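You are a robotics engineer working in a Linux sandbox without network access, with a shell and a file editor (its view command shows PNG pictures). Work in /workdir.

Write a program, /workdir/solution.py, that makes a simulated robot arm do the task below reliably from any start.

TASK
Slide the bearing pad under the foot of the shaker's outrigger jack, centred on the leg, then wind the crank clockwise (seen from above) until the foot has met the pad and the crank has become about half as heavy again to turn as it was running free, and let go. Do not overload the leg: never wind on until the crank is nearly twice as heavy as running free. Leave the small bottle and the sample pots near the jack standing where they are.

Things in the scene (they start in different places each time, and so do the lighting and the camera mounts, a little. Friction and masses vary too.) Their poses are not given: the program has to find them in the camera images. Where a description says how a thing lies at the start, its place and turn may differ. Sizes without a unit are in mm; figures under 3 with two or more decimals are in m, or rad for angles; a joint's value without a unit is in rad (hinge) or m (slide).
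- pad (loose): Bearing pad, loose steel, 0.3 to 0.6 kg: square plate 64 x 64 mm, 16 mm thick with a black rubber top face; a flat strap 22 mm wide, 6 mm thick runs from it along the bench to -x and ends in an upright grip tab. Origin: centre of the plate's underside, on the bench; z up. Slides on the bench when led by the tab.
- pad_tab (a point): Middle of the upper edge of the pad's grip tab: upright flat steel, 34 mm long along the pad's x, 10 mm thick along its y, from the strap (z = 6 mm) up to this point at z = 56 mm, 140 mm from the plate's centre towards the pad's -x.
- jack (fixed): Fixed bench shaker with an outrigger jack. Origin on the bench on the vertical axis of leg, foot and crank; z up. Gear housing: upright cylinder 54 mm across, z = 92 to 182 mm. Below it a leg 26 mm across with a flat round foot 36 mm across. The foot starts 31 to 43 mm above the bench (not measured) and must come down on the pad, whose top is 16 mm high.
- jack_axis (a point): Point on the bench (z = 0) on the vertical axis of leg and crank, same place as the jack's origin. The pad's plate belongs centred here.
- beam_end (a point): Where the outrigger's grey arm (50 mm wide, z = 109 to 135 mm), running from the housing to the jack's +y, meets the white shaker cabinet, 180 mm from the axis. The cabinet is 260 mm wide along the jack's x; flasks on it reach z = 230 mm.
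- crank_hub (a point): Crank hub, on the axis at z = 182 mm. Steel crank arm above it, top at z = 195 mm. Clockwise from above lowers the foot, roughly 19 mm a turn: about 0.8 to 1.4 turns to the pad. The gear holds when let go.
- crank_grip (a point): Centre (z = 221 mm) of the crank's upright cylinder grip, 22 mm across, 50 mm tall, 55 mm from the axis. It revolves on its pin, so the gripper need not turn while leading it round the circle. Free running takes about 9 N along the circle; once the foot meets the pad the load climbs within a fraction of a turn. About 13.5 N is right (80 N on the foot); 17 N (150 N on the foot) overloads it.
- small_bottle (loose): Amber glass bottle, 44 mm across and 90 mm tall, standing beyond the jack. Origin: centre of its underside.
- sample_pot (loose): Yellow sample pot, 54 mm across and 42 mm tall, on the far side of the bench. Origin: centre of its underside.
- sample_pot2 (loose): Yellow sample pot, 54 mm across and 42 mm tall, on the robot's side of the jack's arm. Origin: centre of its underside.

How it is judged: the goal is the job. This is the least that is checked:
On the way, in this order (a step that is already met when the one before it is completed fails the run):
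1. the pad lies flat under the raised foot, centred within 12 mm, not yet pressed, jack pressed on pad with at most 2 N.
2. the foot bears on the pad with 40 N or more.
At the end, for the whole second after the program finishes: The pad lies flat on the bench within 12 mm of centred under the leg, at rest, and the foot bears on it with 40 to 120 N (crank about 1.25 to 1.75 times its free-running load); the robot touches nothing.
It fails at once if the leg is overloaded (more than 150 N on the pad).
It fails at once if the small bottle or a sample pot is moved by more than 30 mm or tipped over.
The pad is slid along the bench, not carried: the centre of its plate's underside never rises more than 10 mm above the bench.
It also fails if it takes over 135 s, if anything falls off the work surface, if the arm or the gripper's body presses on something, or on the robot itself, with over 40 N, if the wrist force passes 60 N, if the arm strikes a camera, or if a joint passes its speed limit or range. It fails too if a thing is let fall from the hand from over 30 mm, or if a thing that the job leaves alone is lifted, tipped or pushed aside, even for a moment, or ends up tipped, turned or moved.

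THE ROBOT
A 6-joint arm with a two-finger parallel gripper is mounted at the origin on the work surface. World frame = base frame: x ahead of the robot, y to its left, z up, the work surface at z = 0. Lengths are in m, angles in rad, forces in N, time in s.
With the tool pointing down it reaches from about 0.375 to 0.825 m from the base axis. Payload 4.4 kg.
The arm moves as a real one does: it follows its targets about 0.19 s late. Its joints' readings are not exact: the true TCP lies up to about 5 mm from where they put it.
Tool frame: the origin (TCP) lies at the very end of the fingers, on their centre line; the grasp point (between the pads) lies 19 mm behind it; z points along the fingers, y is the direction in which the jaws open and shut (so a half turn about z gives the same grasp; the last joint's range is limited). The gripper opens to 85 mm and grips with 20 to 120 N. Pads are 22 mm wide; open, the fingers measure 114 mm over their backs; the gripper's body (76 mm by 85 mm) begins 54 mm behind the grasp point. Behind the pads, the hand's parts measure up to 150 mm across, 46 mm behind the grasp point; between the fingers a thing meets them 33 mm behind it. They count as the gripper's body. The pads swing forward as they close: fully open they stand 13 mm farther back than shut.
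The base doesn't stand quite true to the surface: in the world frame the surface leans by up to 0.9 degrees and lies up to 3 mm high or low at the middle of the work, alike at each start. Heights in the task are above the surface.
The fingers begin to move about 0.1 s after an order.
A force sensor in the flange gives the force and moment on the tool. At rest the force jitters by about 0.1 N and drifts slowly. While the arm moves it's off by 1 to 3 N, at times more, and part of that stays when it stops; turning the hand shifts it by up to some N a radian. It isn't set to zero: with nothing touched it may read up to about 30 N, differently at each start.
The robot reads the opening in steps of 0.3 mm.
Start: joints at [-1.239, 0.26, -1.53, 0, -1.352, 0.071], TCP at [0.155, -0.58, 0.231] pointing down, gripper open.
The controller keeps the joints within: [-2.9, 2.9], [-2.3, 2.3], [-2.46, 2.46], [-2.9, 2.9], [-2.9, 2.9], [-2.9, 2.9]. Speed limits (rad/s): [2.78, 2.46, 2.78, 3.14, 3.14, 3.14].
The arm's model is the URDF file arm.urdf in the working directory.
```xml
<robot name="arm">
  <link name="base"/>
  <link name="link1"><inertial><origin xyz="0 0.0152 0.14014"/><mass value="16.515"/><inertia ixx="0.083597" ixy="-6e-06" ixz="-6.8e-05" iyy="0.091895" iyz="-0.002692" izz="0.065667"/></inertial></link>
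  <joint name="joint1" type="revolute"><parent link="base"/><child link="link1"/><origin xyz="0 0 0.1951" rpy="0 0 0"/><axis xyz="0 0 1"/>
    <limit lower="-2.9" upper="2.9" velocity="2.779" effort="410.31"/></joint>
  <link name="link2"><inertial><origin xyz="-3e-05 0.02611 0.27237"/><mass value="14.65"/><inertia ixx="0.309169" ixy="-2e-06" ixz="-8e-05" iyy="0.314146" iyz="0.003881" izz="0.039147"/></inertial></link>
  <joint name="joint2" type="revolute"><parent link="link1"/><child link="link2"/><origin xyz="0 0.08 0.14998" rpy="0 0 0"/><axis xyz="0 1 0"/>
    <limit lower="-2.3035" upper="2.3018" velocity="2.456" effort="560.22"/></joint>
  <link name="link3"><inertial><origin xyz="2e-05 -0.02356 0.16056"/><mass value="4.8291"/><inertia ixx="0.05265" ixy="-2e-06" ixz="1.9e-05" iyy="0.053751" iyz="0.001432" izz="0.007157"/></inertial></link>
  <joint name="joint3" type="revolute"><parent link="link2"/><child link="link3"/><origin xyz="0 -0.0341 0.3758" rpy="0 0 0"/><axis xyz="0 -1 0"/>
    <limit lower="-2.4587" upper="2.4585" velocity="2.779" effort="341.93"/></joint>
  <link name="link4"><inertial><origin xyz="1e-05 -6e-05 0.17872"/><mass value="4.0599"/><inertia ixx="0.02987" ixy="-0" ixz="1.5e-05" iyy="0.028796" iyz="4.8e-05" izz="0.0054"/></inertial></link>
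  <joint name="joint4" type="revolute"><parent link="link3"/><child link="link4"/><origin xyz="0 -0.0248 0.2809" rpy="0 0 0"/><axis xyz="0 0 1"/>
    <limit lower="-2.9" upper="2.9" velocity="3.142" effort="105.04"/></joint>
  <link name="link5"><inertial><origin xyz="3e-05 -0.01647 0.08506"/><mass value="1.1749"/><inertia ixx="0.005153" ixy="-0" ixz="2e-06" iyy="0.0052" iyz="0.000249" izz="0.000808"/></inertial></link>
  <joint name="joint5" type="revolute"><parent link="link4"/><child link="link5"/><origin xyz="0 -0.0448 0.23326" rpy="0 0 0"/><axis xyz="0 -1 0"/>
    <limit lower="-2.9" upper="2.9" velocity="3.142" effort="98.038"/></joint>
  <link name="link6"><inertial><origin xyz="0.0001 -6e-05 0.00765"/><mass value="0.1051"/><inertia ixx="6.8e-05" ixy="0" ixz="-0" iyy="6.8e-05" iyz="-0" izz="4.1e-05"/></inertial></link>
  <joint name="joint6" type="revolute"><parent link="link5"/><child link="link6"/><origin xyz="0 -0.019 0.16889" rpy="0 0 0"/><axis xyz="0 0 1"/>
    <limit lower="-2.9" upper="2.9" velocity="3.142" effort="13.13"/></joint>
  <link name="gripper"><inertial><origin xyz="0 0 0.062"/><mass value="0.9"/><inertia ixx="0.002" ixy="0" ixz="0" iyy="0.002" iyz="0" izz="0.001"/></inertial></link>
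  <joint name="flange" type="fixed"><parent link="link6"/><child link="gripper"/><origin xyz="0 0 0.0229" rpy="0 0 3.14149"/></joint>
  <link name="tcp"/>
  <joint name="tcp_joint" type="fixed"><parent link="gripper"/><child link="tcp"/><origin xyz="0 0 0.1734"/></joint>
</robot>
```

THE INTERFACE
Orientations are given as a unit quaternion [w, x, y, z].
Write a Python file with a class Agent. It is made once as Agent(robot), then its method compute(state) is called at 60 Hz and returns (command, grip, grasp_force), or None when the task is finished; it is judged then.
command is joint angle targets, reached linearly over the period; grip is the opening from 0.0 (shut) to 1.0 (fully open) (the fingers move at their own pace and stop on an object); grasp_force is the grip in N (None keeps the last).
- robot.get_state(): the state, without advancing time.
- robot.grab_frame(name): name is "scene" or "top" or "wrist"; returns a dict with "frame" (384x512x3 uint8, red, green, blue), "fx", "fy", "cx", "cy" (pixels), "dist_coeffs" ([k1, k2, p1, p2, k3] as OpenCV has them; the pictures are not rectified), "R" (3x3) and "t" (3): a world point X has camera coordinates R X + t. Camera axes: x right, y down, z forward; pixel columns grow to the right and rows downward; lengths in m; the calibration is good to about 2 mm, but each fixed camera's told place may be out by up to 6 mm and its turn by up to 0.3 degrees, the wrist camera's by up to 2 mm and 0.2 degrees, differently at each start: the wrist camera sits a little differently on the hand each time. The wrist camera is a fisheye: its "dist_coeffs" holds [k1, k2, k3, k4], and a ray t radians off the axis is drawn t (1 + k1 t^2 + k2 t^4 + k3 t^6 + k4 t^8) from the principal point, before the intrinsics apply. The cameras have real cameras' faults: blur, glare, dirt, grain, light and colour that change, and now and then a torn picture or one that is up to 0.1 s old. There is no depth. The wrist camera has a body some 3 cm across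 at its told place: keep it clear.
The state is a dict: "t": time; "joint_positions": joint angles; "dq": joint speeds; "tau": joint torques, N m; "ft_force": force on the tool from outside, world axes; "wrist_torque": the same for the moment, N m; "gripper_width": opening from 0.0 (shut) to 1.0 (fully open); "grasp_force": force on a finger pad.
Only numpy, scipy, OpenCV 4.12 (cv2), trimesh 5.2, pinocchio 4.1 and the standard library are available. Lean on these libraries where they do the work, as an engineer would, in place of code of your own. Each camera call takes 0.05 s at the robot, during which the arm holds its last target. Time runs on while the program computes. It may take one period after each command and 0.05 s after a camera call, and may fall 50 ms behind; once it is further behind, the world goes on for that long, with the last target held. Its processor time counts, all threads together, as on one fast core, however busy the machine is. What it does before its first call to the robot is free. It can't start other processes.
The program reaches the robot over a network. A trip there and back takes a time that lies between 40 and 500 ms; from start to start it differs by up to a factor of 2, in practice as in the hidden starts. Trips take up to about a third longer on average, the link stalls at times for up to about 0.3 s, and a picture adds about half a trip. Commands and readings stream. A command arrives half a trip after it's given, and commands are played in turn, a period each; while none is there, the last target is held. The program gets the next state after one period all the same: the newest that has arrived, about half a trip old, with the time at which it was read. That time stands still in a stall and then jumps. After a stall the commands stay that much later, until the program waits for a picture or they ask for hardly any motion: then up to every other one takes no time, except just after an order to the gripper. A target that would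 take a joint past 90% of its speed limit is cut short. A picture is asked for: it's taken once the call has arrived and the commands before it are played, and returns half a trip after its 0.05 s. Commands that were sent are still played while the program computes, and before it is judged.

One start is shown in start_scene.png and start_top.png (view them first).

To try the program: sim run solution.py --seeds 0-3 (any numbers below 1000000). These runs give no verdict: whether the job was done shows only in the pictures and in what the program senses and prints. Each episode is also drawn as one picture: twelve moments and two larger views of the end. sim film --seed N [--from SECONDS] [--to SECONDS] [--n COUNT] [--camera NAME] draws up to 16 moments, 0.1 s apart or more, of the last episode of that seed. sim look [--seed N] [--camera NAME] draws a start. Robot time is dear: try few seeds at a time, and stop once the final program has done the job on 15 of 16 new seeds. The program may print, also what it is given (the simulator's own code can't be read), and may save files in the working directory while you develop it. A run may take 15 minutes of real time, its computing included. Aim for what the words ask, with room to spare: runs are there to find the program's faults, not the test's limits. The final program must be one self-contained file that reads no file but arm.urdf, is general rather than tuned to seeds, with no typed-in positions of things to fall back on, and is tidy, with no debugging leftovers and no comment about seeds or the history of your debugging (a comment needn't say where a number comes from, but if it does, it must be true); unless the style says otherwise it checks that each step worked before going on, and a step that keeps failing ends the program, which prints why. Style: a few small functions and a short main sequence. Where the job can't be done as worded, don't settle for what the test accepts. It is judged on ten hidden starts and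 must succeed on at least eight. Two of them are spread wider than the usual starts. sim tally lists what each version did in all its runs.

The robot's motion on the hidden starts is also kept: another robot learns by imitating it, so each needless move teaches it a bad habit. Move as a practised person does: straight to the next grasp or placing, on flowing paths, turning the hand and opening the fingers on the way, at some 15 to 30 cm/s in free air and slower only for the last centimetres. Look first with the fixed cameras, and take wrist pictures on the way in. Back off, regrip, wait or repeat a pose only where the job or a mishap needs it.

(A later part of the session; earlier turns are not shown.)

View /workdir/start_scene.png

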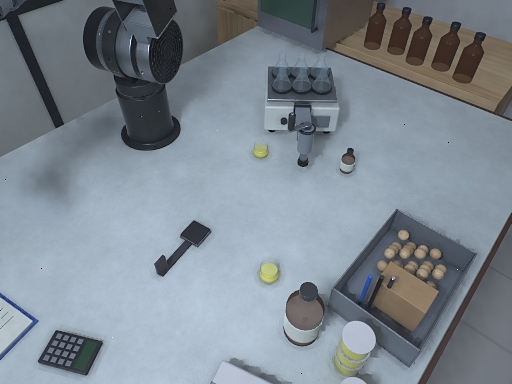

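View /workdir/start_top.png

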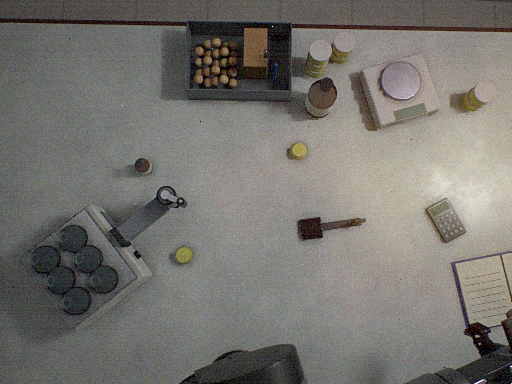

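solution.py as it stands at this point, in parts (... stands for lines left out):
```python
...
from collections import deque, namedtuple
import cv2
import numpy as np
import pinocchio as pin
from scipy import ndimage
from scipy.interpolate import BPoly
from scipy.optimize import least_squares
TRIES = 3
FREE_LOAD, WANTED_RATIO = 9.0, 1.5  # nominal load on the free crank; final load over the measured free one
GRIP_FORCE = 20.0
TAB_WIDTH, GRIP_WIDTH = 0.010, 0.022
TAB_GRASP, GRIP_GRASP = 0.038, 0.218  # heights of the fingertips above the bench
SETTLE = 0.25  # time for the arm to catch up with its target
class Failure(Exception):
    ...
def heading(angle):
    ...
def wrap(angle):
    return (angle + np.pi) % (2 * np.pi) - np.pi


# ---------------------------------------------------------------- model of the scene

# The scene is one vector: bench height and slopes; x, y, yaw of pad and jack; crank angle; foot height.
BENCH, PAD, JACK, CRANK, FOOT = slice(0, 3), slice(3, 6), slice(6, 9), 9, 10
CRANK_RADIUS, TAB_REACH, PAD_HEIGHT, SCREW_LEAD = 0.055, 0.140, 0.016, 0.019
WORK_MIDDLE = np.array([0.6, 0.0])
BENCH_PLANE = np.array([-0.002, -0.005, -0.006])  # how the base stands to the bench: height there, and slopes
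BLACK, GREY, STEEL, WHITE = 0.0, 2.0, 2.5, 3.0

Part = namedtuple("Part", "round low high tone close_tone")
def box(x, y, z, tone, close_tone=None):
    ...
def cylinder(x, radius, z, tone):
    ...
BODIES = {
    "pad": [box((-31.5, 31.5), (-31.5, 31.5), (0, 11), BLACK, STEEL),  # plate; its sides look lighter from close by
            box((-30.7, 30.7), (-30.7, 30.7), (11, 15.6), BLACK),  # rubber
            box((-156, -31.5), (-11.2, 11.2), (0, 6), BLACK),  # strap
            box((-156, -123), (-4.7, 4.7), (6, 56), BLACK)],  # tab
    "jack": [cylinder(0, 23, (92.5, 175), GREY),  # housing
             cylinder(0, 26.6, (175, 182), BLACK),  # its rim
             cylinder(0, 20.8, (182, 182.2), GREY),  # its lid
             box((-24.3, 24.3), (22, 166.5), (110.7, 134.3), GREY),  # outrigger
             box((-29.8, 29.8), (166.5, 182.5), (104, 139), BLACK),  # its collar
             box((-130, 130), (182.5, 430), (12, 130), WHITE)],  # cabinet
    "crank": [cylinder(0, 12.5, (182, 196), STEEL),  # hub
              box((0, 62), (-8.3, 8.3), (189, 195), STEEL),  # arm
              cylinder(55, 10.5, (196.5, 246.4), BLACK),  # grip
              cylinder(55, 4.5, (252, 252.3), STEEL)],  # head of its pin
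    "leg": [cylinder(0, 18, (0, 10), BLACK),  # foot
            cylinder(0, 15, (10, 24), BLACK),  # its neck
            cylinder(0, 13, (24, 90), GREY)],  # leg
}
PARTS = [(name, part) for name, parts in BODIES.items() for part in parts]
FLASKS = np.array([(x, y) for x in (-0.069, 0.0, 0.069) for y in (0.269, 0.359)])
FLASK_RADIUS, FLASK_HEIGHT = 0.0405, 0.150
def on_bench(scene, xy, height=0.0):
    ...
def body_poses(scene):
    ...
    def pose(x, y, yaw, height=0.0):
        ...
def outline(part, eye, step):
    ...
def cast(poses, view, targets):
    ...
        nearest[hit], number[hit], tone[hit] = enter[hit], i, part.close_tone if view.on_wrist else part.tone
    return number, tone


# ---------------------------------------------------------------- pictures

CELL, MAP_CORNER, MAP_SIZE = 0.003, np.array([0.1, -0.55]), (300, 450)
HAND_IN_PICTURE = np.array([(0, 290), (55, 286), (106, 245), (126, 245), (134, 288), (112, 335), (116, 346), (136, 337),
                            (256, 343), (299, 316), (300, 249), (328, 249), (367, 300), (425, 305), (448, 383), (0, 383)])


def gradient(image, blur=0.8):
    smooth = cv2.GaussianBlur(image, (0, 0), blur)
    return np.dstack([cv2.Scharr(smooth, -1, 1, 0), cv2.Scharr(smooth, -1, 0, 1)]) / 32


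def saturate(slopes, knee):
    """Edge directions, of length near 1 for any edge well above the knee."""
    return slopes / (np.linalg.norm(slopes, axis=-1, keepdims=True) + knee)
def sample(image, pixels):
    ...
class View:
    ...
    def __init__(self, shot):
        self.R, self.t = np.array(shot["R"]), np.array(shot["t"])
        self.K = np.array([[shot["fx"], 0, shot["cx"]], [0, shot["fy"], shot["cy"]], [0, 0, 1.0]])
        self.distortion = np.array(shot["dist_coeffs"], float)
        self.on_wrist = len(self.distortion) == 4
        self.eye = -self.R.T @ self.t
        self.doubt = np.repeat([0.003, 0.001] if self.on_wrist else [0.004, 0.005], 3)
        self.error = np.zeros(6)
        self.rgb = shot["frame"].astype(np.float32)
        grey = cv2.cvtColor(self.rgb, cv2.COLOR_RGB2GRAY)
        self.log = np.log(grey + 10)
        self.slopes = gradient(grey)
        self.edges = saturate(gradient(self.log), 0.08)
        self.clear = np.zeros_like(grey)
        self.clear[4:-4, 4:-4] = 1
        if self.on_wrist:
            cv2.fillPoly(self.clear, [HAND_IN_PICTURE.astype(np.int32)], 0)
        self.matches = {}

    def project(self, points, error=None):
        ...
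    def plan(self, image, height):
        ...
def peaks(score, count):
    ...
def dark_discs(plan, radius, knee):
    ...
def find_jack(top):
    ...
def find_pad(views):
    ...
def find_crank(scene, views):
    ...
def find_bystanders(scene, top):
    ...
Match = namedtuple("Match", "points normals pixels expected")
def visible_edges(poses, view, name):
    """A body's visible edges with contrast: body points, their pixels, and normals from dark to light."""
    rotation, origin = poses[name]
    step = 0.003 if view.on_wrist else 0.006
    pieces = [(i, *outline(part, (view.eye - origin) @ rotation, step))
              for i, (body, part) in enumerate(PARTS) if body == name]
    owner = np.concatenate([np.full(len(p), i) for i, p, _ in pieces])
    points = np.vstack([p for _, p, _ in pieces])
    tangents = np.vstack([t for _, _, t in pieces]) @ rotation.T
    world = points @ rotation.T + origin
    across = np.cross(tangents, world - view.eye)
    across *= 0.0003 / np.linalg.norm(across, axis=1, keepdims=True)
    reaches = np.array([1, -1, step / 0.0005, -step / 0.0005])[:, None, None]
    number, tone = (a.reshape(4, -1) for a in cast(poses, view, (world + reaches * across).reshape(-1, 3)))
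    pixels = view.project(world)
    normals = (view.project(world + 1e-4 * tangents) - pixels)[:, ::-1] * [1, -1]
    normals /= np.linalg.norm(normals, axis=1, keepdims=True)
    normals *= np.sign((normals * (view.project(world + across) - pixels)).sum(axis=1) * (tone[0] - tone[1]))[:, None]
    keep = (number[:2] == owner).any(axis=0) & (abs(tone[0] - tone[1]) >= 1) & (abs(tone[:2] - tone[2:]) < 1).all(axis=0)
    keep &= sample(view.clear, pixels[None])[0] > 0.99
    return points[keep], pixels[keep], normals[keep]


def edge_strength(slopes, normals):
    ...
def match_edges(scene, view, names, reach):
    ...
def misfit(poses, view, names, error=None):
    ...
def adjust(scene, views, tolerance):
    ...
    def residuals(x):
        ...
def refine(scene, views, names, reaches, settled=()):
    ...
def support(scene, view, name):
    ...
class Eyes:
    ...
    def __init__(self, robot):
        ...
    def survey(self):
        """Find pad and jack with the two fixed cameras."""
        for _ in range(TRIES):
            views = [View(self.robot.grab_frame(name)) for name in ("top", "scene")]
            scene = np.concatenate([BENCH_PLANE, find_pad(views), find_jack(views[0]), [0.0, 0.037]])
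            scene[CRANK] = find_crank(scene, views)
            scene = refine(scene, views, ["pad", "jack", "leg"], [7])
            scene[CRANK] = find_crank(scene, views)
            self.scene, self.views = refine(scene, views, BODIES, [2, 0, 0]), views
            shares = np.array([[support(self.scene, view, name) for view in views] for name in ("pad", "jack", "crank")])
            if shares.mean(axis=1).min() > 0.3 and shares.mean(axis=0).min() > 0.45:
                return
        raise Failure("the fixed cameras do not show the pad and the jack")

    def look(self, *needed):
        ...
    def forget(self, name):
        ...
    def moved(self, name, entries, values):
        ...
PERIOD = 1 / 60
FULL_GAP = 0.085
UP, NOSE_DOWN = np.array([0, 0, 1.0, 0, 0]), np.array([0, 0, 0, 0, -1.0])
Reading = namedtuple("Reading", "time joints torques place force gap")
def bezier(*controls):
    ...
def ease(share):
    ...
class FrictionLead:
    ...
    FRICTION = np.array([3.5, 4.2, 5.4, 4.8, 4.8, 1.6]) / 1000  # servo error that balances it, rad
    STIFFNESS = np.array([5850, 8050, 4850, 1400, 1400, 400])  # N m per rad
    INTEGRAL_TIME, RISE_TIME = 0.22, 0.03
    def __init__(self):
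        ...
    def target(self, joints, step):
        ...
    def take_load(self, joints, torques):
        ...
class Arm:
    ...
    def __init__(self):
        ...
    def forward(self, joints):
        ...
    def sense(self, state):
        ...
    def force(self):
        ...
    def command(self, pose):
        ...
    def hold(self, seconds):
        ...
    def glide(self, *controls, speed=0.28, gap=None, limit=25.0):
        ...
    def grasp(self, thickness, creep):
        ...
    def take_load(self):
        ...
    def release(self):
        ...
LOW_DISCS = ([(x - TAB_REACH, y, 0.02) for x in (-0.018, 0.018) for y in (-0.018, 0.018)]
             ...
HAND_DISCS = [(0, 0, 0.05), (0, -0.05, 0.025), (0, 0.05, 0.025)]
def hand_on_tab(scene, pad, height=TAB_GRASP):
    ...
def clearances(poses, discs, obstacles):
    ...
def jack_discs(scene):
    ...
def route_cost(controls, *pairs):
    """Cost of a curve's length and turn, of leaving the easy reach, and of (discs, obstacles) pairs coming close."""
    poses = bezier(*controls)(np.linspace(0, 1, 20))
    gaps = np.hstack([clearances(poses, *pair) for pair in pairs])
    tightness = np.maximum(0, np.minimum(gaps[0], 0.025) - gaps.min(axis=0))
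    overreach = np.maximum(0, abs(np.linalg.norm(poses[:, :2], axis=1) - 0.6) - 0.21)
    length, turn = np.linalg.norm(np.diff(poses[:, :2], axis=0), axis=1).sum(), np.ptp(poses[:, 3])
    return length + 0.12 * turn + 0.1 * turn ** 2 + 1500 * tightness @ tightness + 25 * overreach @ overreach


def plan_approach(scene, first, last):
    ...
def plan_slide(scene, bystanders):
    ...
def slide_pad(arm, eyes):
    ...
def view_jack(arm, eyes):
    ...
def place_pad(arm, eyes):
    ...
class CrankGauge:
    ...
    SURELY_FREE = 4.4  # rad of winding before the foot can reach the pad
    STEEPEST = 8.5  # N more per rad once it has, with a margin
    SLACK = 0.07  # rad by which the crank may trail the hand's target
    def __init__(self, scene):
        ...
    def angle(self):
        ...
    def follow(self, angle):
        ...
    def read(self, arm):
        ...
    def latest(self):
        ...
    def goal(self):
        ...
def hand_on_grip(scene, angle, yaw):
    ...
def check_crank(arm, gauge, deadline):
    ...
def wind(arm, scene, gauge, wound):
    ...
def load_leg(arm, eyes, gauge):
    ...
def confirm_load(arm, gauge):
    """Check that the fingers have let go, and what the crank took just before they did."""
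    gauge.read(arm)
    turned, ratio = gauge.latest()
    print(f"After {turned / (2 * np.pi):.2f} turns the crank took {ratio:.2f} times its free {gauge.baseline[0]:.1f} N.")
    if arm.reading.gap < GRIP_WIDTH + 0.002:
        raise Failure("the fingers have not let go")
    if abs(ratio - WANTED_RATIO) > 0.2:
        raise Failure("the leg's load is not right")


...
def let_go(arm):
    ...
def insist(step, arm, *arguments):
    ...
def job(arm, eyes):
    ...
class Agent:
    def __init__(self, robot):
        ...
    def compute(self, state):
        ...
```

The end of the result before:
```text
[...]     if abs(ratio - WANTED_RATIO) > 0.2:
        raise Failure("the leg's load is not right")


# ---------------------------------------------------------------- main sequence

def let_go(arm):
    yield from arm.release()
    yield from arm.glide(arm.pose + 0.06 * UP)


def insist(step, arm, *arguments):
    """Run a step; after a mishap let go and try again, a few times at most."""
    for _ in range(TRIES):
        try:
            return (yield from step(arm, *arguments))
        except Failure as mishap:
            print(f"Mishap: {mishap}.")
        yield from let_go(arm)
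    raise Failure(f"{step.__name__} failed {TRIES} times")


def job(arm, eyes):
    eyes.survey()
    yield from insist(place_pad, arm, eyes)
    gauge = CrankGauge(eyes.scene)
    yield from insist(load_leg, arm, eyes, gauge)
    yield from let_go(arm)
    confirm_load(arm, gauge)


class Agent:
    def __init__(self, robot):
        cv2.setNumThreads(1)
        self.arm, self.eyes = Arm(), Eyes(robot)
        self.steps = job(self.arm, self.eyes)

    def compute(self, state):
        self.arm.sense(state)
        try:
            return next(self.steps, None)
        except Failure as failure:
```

```bash
cd /workdir; python - <<'E'
s=open('solution.py').read()
s=s.replace("BENCH, PAD, JACK, CRANK, FOOT = slice(0, 3), ","PAD, JACK, CRANK, FOOT = ")
s=s.replace('''    return length + 0.12 * turn + 0.1 * turn ** 2 + 1500 * tightness @ tightness + 25 * overreach @ overreach
''','''    overtwist = max(0, abs(np.arctan2(poses[-1, 1], poses[-1, 0]) - poses[-1, 3]) - 2.6)
    return (length + 0.12 * turn + 0.1 * turn ** 2 + 1500 * tightness @ tightness
            + 25 * overreach @ overreach + 5 * overtwist)
''')
s=s.replace('''shares = np.array([[support(self.scene, view, name) for view in views] for name in ("pad", "jack", "crank")])''','''shares = np.array([[support(self.scene, view, name) for view in views]
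                               for name in ("pad", "jack", "crank")])''')
a=s.index("HAND_IN_PICTURE =");b=s.index("def gradient")
s=s[:a]+'''HAND_IN_PICTURE = np.array([(0, 290), (55, 286), (106, 245), (126, 245), (134, 288), (112, 335),
                            (116, 346), (136, 337), (256, 343), (299, 316), (300, 249), (328, 249),
                            (367, 300), (425, 305), (448, 383), (0, 383)], np.int32)  # the open hand's outline


'''+s[b:].replace("HAND_IN_PICTURE.astype(np.int32)","HAND_IN_PICTURE")
s=s.replace(''' & (abs(tone[:2] - tone[2:]) < 1).all(axis=0)
    keep &= sample(view.clear, pixels[None])[0] > 0.99''','''
    keep &= (abs(tone[:2] - tone[2:]) < 1).all(axis=0) & (sample(view.clear, pixels[None])[0] > 0.99)''')
s=s.replace('''took {ratio:.2f} times its free {gauge.baseline[0]:.1f} N.")''','''took {ratio:.2f} times "
          f"its free load of {gauge.baseline[0]:.1f} N.")''')
open('solution.py','w').write(s)
E
md5sum solution.py; sim run solution.py --seeds 1000-1003 | tee dev/f1.txt; sim run solution.py --seeds 1004-1007 | tee dev/f2.txt
```

```text
84e9b9bbf9b9c3268bd0cb8172296287  solution.py
seed 1000: ran (30.17 s, 0.74 s of it while the program computed)
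  peaks (forces smoothed over 0.04 s; joint_speed as a share of its limit): {'wrist_N': 25.49, 'joint_speed': 0.2}
  printed:
    The pad lies 2.3 mm from the leg's axis.
    After 1.23 turns the crank took 1.46 times its free load of 9.4 N.
seed 1001: ran (31.63 s, 0.72 s of it while the program computed)
  peaks (forces smoothed over 0.04 s; joint_speed as a share of its limit): {'wrist_N': 31.17, 'joint_speed': 0.18}
  printed:
    The pad lies 2.6 mm from the leg's axis.
    After 1.50 turns the crank took 1.45 times its free load of 9.3 N.
seed 1002: ran (30.98 s, 0.76 s of it while the program computed)
  peaks (forces smoothed over 0.04 s; joint_speed as a share of its limit): {'wrist_N': 25.8, 'joint_speed': 0.2}
  printed:
    The pad lies 3.1 mm from the leg's axis.
    After 1.35 turns the crank took 1.52 times its free load of 9.4 N.
seed 1003: ran (28.59 s, 0.74 s of it while the program computed)
  peaks (forces smoothed over 0.04 s; joint_speed as a share of its limit): {'wrist_N': 26.03, 'joint_speed': 0.19}
  printed:
    The pad lies 1.5 mm from the leg's axis.
    After 1.08 turns the crank took 1.45 times its free load of 9.4 N.
seed 1000 drawn, picture: /workdir/pics/film_67_1000.png
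seed 1001 drawn, picture: /workdir/pics/film_67_1001.png
seed 1002 drawn, picture: /workdir/pics/film_67_1002.png
seed 1003 drawn, picture: /workdir/pics/film_67_1003.png
4 run
seed 1004: ran (27.91 s, 0.76 s of it while the program computed)
  peaks (forces smoothed over 0.04 s; joint_speed as a share of its limit): {'wrist_N': 23.28, 'joint_speed': 0.27}
  printed:
    The pad lies 4.1 mm from the leg's axis.
    After 1.15 turns the crank took 1.43 times its free load of 9.3 N.
seed 1005: ran (30.57 s, 0.74 s of it while the program computed)
  peaks (forces smoothed over 0.04 s; joint_speed as a share of its limit): {'wrist_N': 32.42, 'joint_speed': 0.16}
  printed:
    The pad lies 3.1 mm from the leg's axis.
    After 1.02 turns the crank took 1.51 times its free load of 9.4 N.
seed 1006: ran (28.77 s, 0.68 s of it while the program computed)
  peaks (forces smoothed over 0.04 s; joint_speed as a share of its limit): {'wrist_N': 26.7, 'joint_speed': 0.23}
  printed:
    The pad lies 2.8 mm from the leg's axis.
    After 1.05 turns the crank took 1.54 times its free load of 9.3 N.
seed 1007: ran (29.33 s, 0.76 s of it while the program computed)
  peaks (forces smoothed over 0.04 s; joint_speed as a share of its limit): {'wrist_N': 23.92, 'joint_speed': 0.24}
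  printed:
    The pad lies 1.8 mm from the leg's axis.
    After 1.19 turns the crank took 1.52 times its free load of 9.4 N.
seed 1004 drawn, picture: /workdir/pics/film_71_1004.png
seed 1005 drawn, picture: /workdir/pics/film_71_1005.png
seed 1006 drawn, picture: /workdir/pics/film_71_1006.png
seed 1007 drawn, picture: /workdir/pics/film_71_1007.png
4 run
```

```bash
cd /workdir; md5sum solution.py; sim run solution.py --seeds 1008-1011 | grep -v drawn; sim run solution.py --seeds 1012-1015 | grep -v drawn
python - <<'E'
import cv2,glob,numpy as np
T=[]
for s in range(1000,1016):
    im=cv2.imread(glob.glob(f'pics/film_*_{s}.png')[-1])
    c=lambda x:cv2.resize(x[25:205,70:250],(330,330),interpolation=cv2.INTER_CUBIC)
    t=np.hstack([c(im[:225,:300]),c(im[450:675,900:]),im[675:1005,110:440]]);cv2.putText(t,str(s),(5,320),0,.7,(0,0,255),2);T.append(t)
for n,o in (('a',0),('b',8)): cv2.imwrite(f'dev/{n}.png',np.vstack([np.hstack(T[o+2*r:o+2*r+2]) for r in range(4)]))
E
sim tally | tail -12
```

View /workdir/dev/a.png

View /workdir/dev/b.png

```text
84e9b9bbf9b9c3268bd0cb8172296287  solution.py
seed 1008: ran (27.5 s, 0.71 s of it while the program computed)
  peaks (forces smoothed over 0.04 s; joint_speed as a share of its limit): {'wrist_N': 25.71, 'joint_speed': 0.23}
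  printed:
    The pad lies 2.5 mm from the leg's axis.
    After 0.92 turns the crank took 1.47 times its free load of 9.3 N.
seed 1009: ran (28.46 s, 0.62 s of it while the program computed)
  peaks (forces smoothed over 0.04 s; joint_speed as a share of its limit): {'wrist_N': 32.39, 'joint_speed': 0.2}
  printed:
    The pad lies 1.3 mm from the leg's axis.
    After 1.03 turns the crank took 1.49 times its free load of 9.4 N.
seed 1010: ran (26.8 s, 0.68 s of it while the program computed)
  peaks (forces smoothed over 0.04 s; joint_speed as a share of its limit): {'wrist_N': 16.45, 'joint_speed': 0.32}
  printed:
    The pad lies 3.1 mm from the leg's axis.
    After 1.01 turns the crank took 1.50 times its free load of 9.4 N.
seed 1011: ran (30.13 s, 0.71 s of it while the program computed)
  peaks (forces smoothed over 0.04 s; joint_speed as a share of its limit): {'wrist_N': 22.33, 'joint_speed': 0.17}
  printed:
    The pad lies 3.9 mm from the leg's axis.
    After 1.50 turns the crank took 1.54 times its free load of 9.4 N.
4 run
seed 1012: ran (28.82 s, 0.81 s of it while the program computed)
  peaks (forces smoothed over 0.04 s; joint_speed as a share of its limit): {'wrist_N': 24.82, 'joint_speed': 0.16}
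  printed:
    The pad lies 1.0 mm from the leg's axis.
    After 1.25 turns the crank took 1.49 times its free load of 9.4 N.
seed 1013: ran (26.38 s, 0.82 s of it while the program computed)
  peaks (forces smoothed over 0.04 s; joint_speed as a share of its limit): {'wrist_N': 23.37, 'joint_speed': 0.16}
  printed:
    The pad lies 3.3 mm from the leg's axis.
    After 1.10 turns the crank took 1.46 times its free load of 9.5 N.
seed 1014: ran (29.52 s, 0.95 s of it while the program computed)
  peaks (forces smoothed over 0.04 s; joint_speed as a share of its limit): {'wrist_N': 24.08, 'joint_speed': 0.16}
  printed:
    The pad lies 2.9 mm from the leg's axis.
    After 1.23 turns the crank took 1.51 times its free load of 9.4 N.
seed 1015: ran (30.1 s, 0.81 s of it while the program computed)
  peaks (forces smoothed over 0.04 s; joint_speed as a share of its limit): {'wrist_N': 20.04, 'joint_speed': 0.17}
  printed:
    The pad lies 1.6 mm from the leg's axis.
    After 1.54 turns the crank took 1.46 times its free load of 9.3 N.
4 run
version 4, dev/logged.py: 1 runs, on seeds 4; peak wrist force 17 N, highest fall 0 mm, largest shift of a thing to be left alone 0 mm
version 5, dev/logged.py: 1 runs, on seeds 4; peak wrist force 53 N, highest fall 0 mm, largest shift of a thing to be left alone 0 mm
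version 6, dev/id.py: 1 runs, on seeds 12; peak wrist force 1 N, highest fall 0 mm, largest shift of a thing to be left alone 0 mm
version 7, dev/logged.py: 1 runs, on seeds 4; peak wrist force 38 N, highest fall 0 mm, largest shift of a thing to be left alone 0 mm
version 8, dev/logged.py: 2 runs, on seeds 2,4; peak wrist force 30 N, highest fall 0 mm, largest shift of a thing to be left alone 0 mm
version 9, dev/logged.py: 3 runs, on seeds 0,11,13; peak wrist force 46 N, highest fall 0 mm, largest shift of a thing to be left alone 0 mm
version 10, dev/logged.py: 3 runs, on seeds 0-1,9; peak wrist force 31 N, highest fall 0 mm, largest shift of a thing to be left alone 0 mm
version 11, dev/logged.py: 4 runs, on seeds 20-23; peak wrist force 28 N, highest fall 0 mm, largest shift of a thing to be left alone 0 mm
version 12, dev/logged.py: 3 runs, on seeds 35,42-43; peak wrist force 40 N, highest fall 0 mm, largest shift of a thing to be left alone 0 mm
version 13, dev/inj.py: 1 runs, on seeds 20; peak wrist force 26 N, highest fall 0 mm, largest shift of a thing to be left alone 0 mm
version 14, dev/logged.py: 2 runs, on seeds 42,51; peak wrist force 23 N, highest fall 0 mm, largest shift of a thing to be left alone 0 mm
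version 15, solution.py as it stands: 16 runs, on seeds 1000-1015; peak wrist force 32 N, highest fall 0 mm, largest shift of a thing to be left alone 0 mm
```

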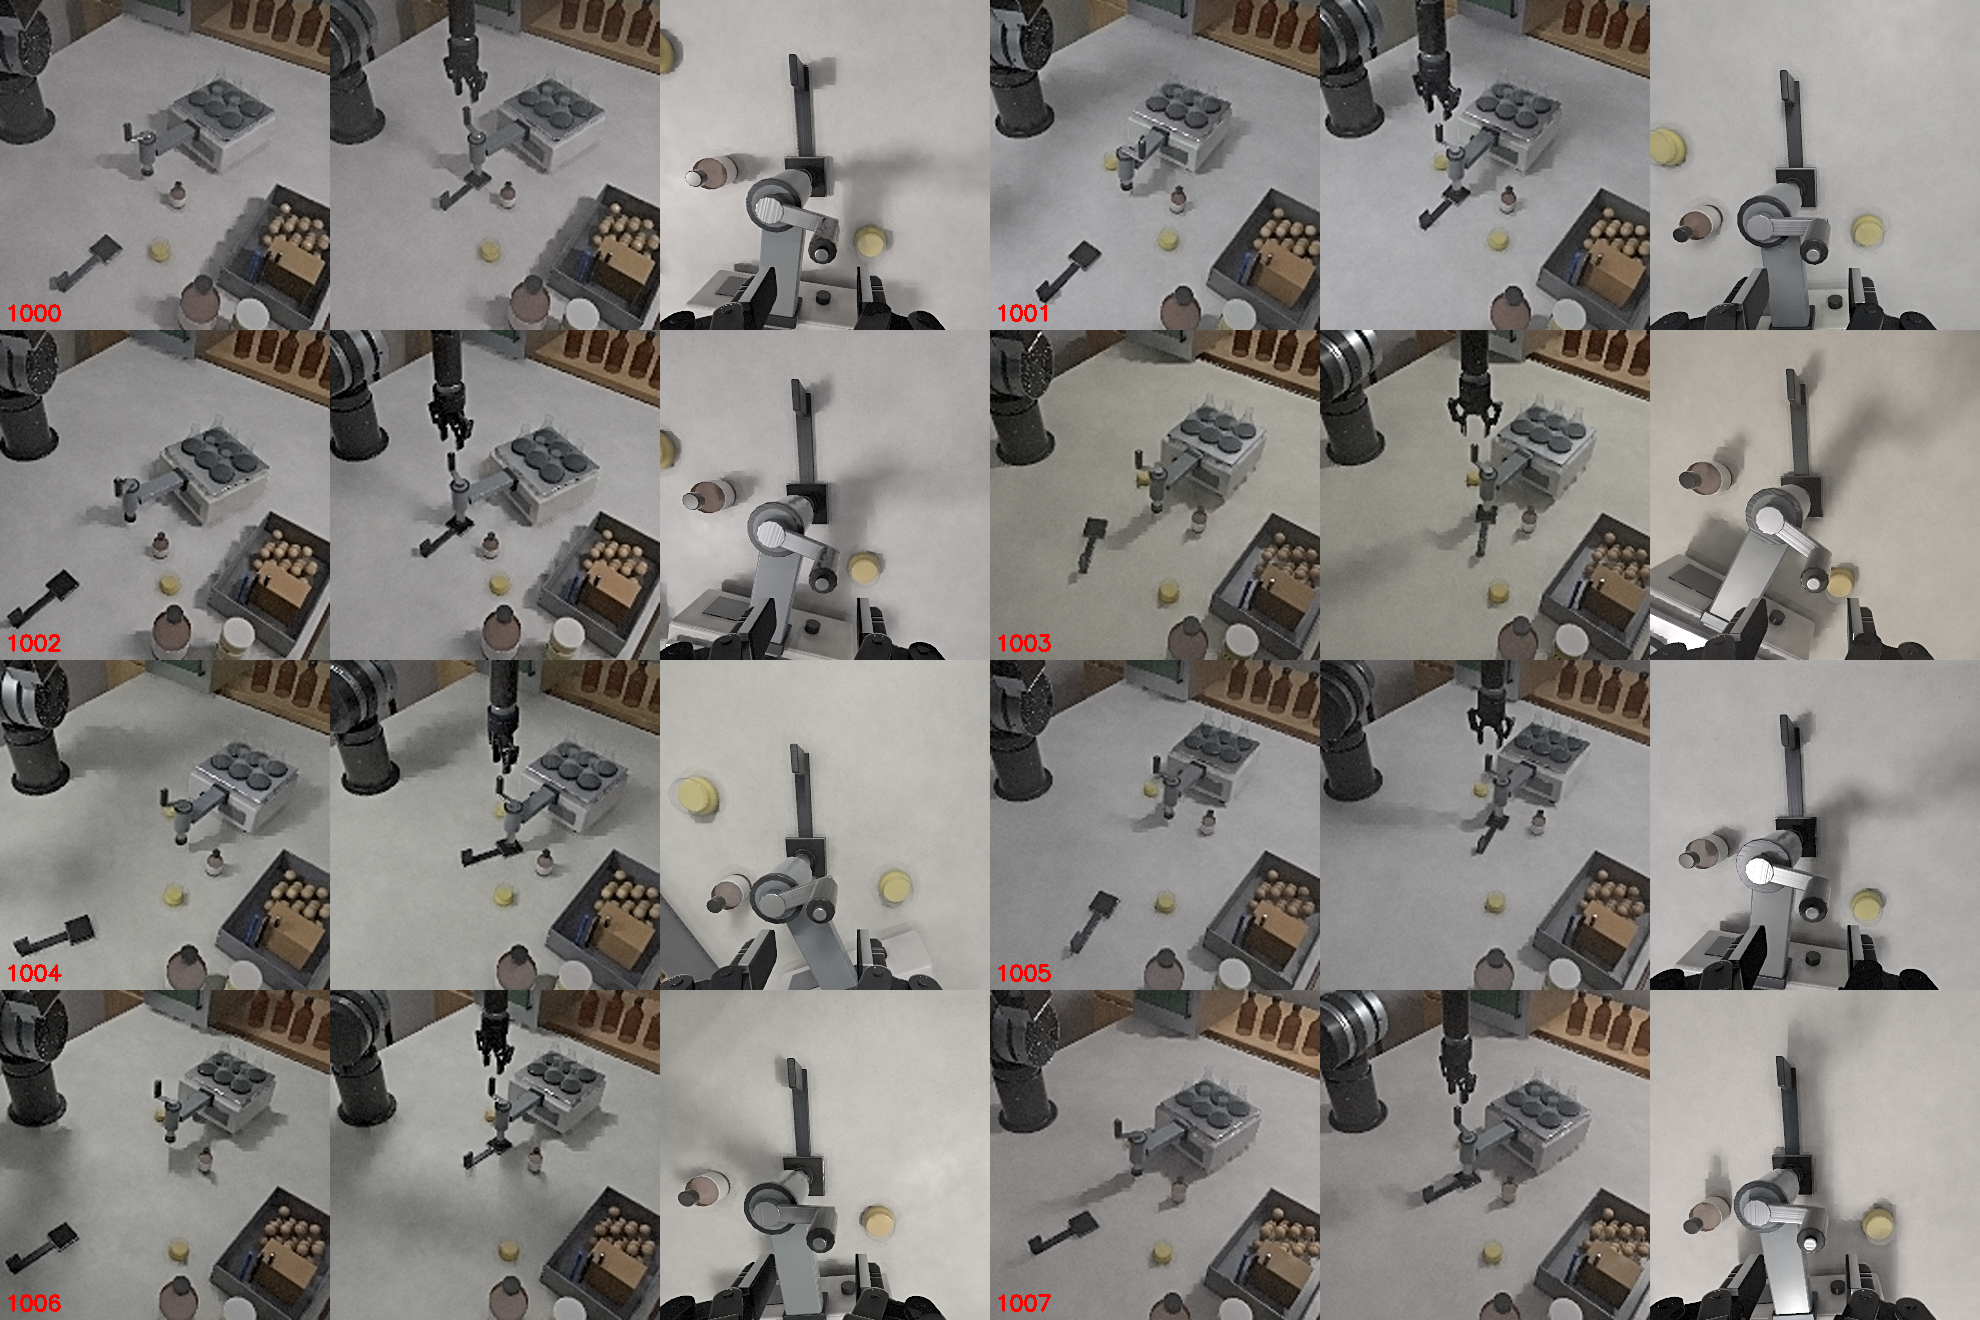

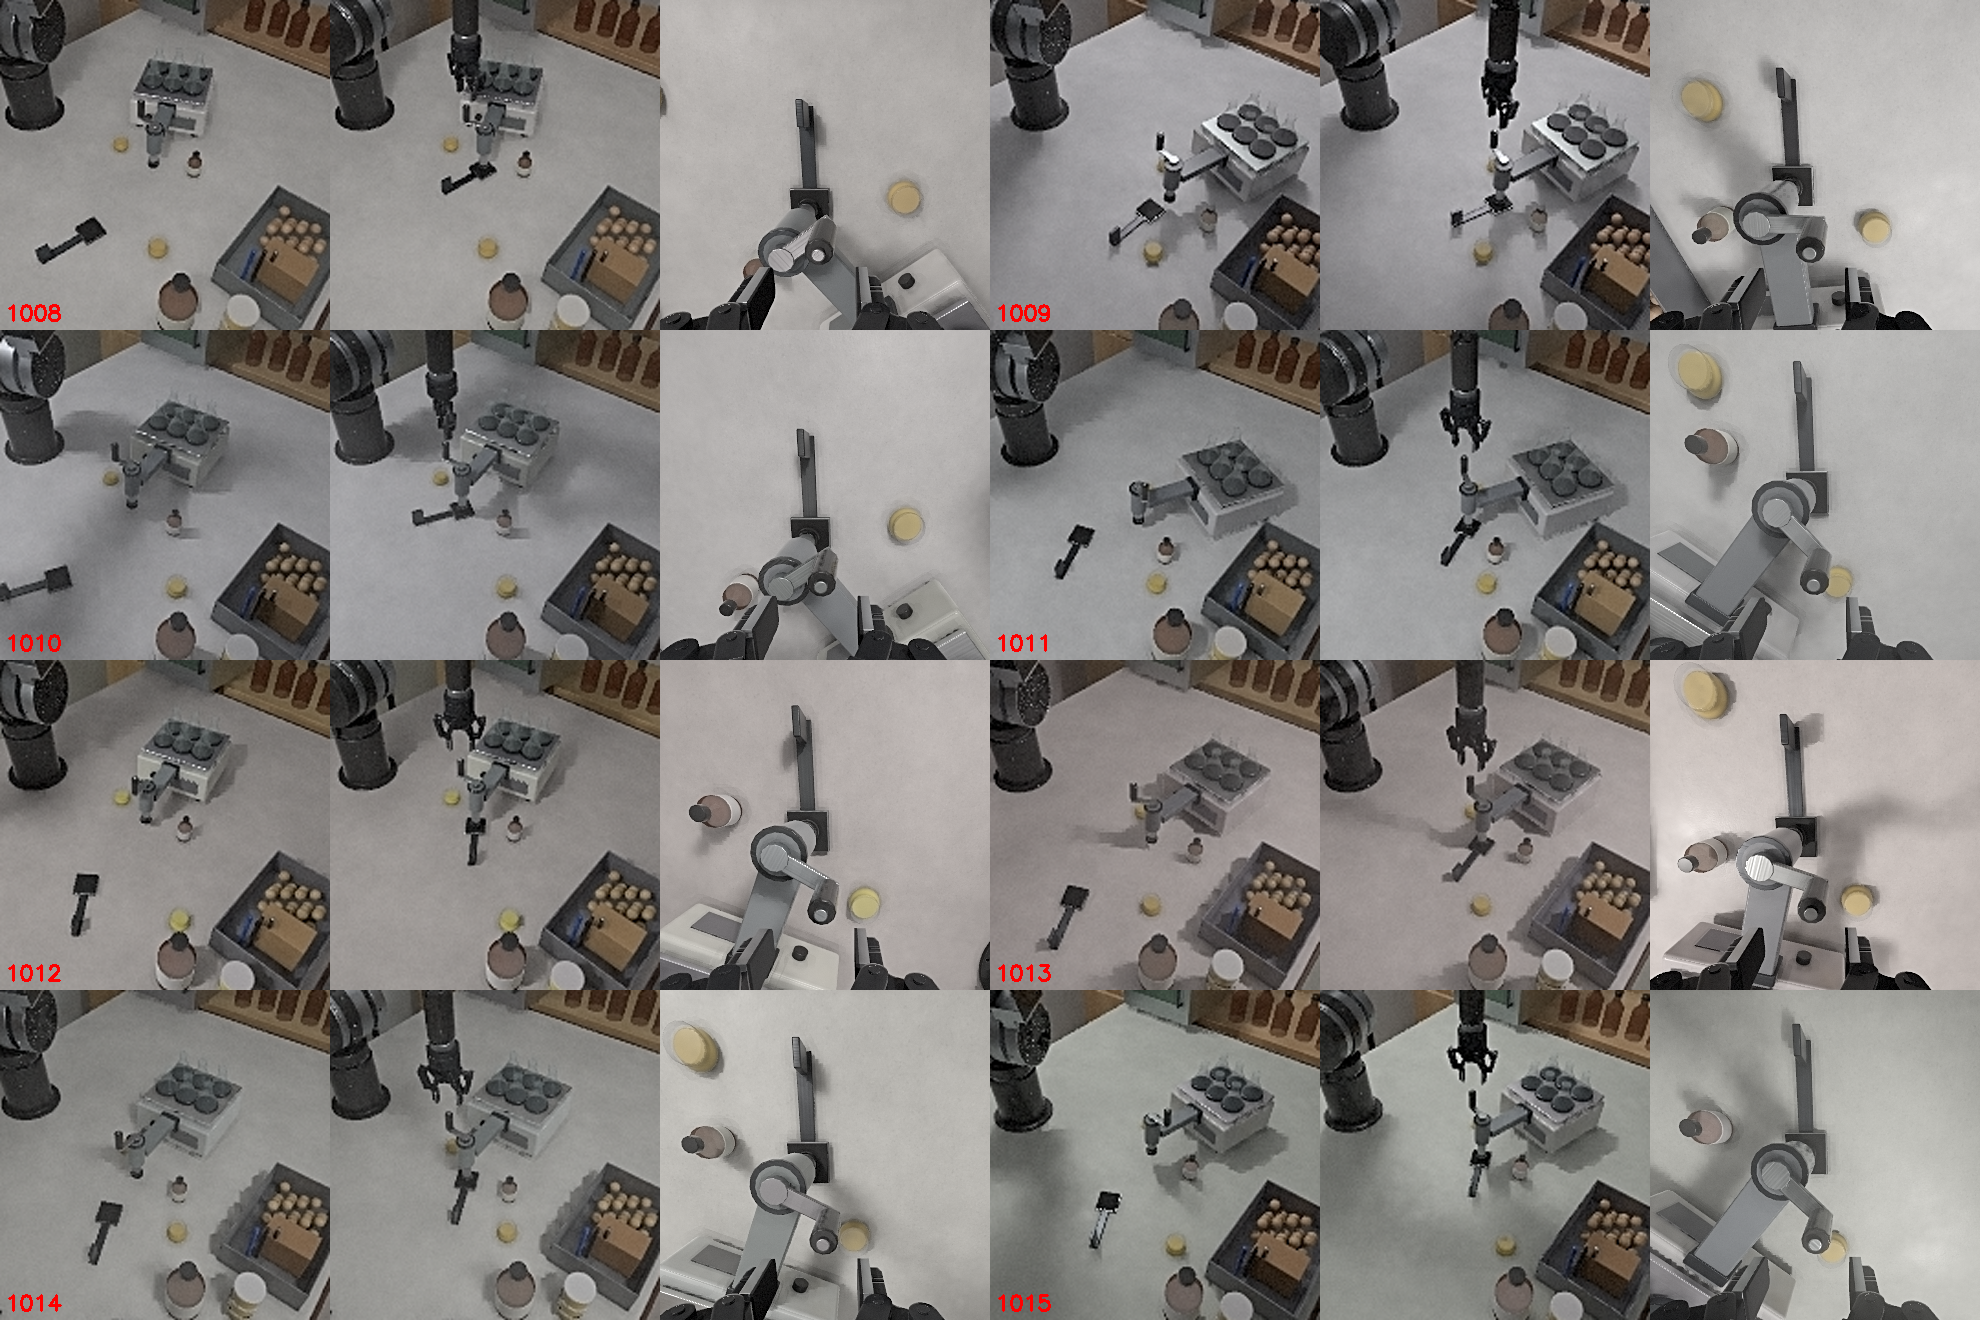

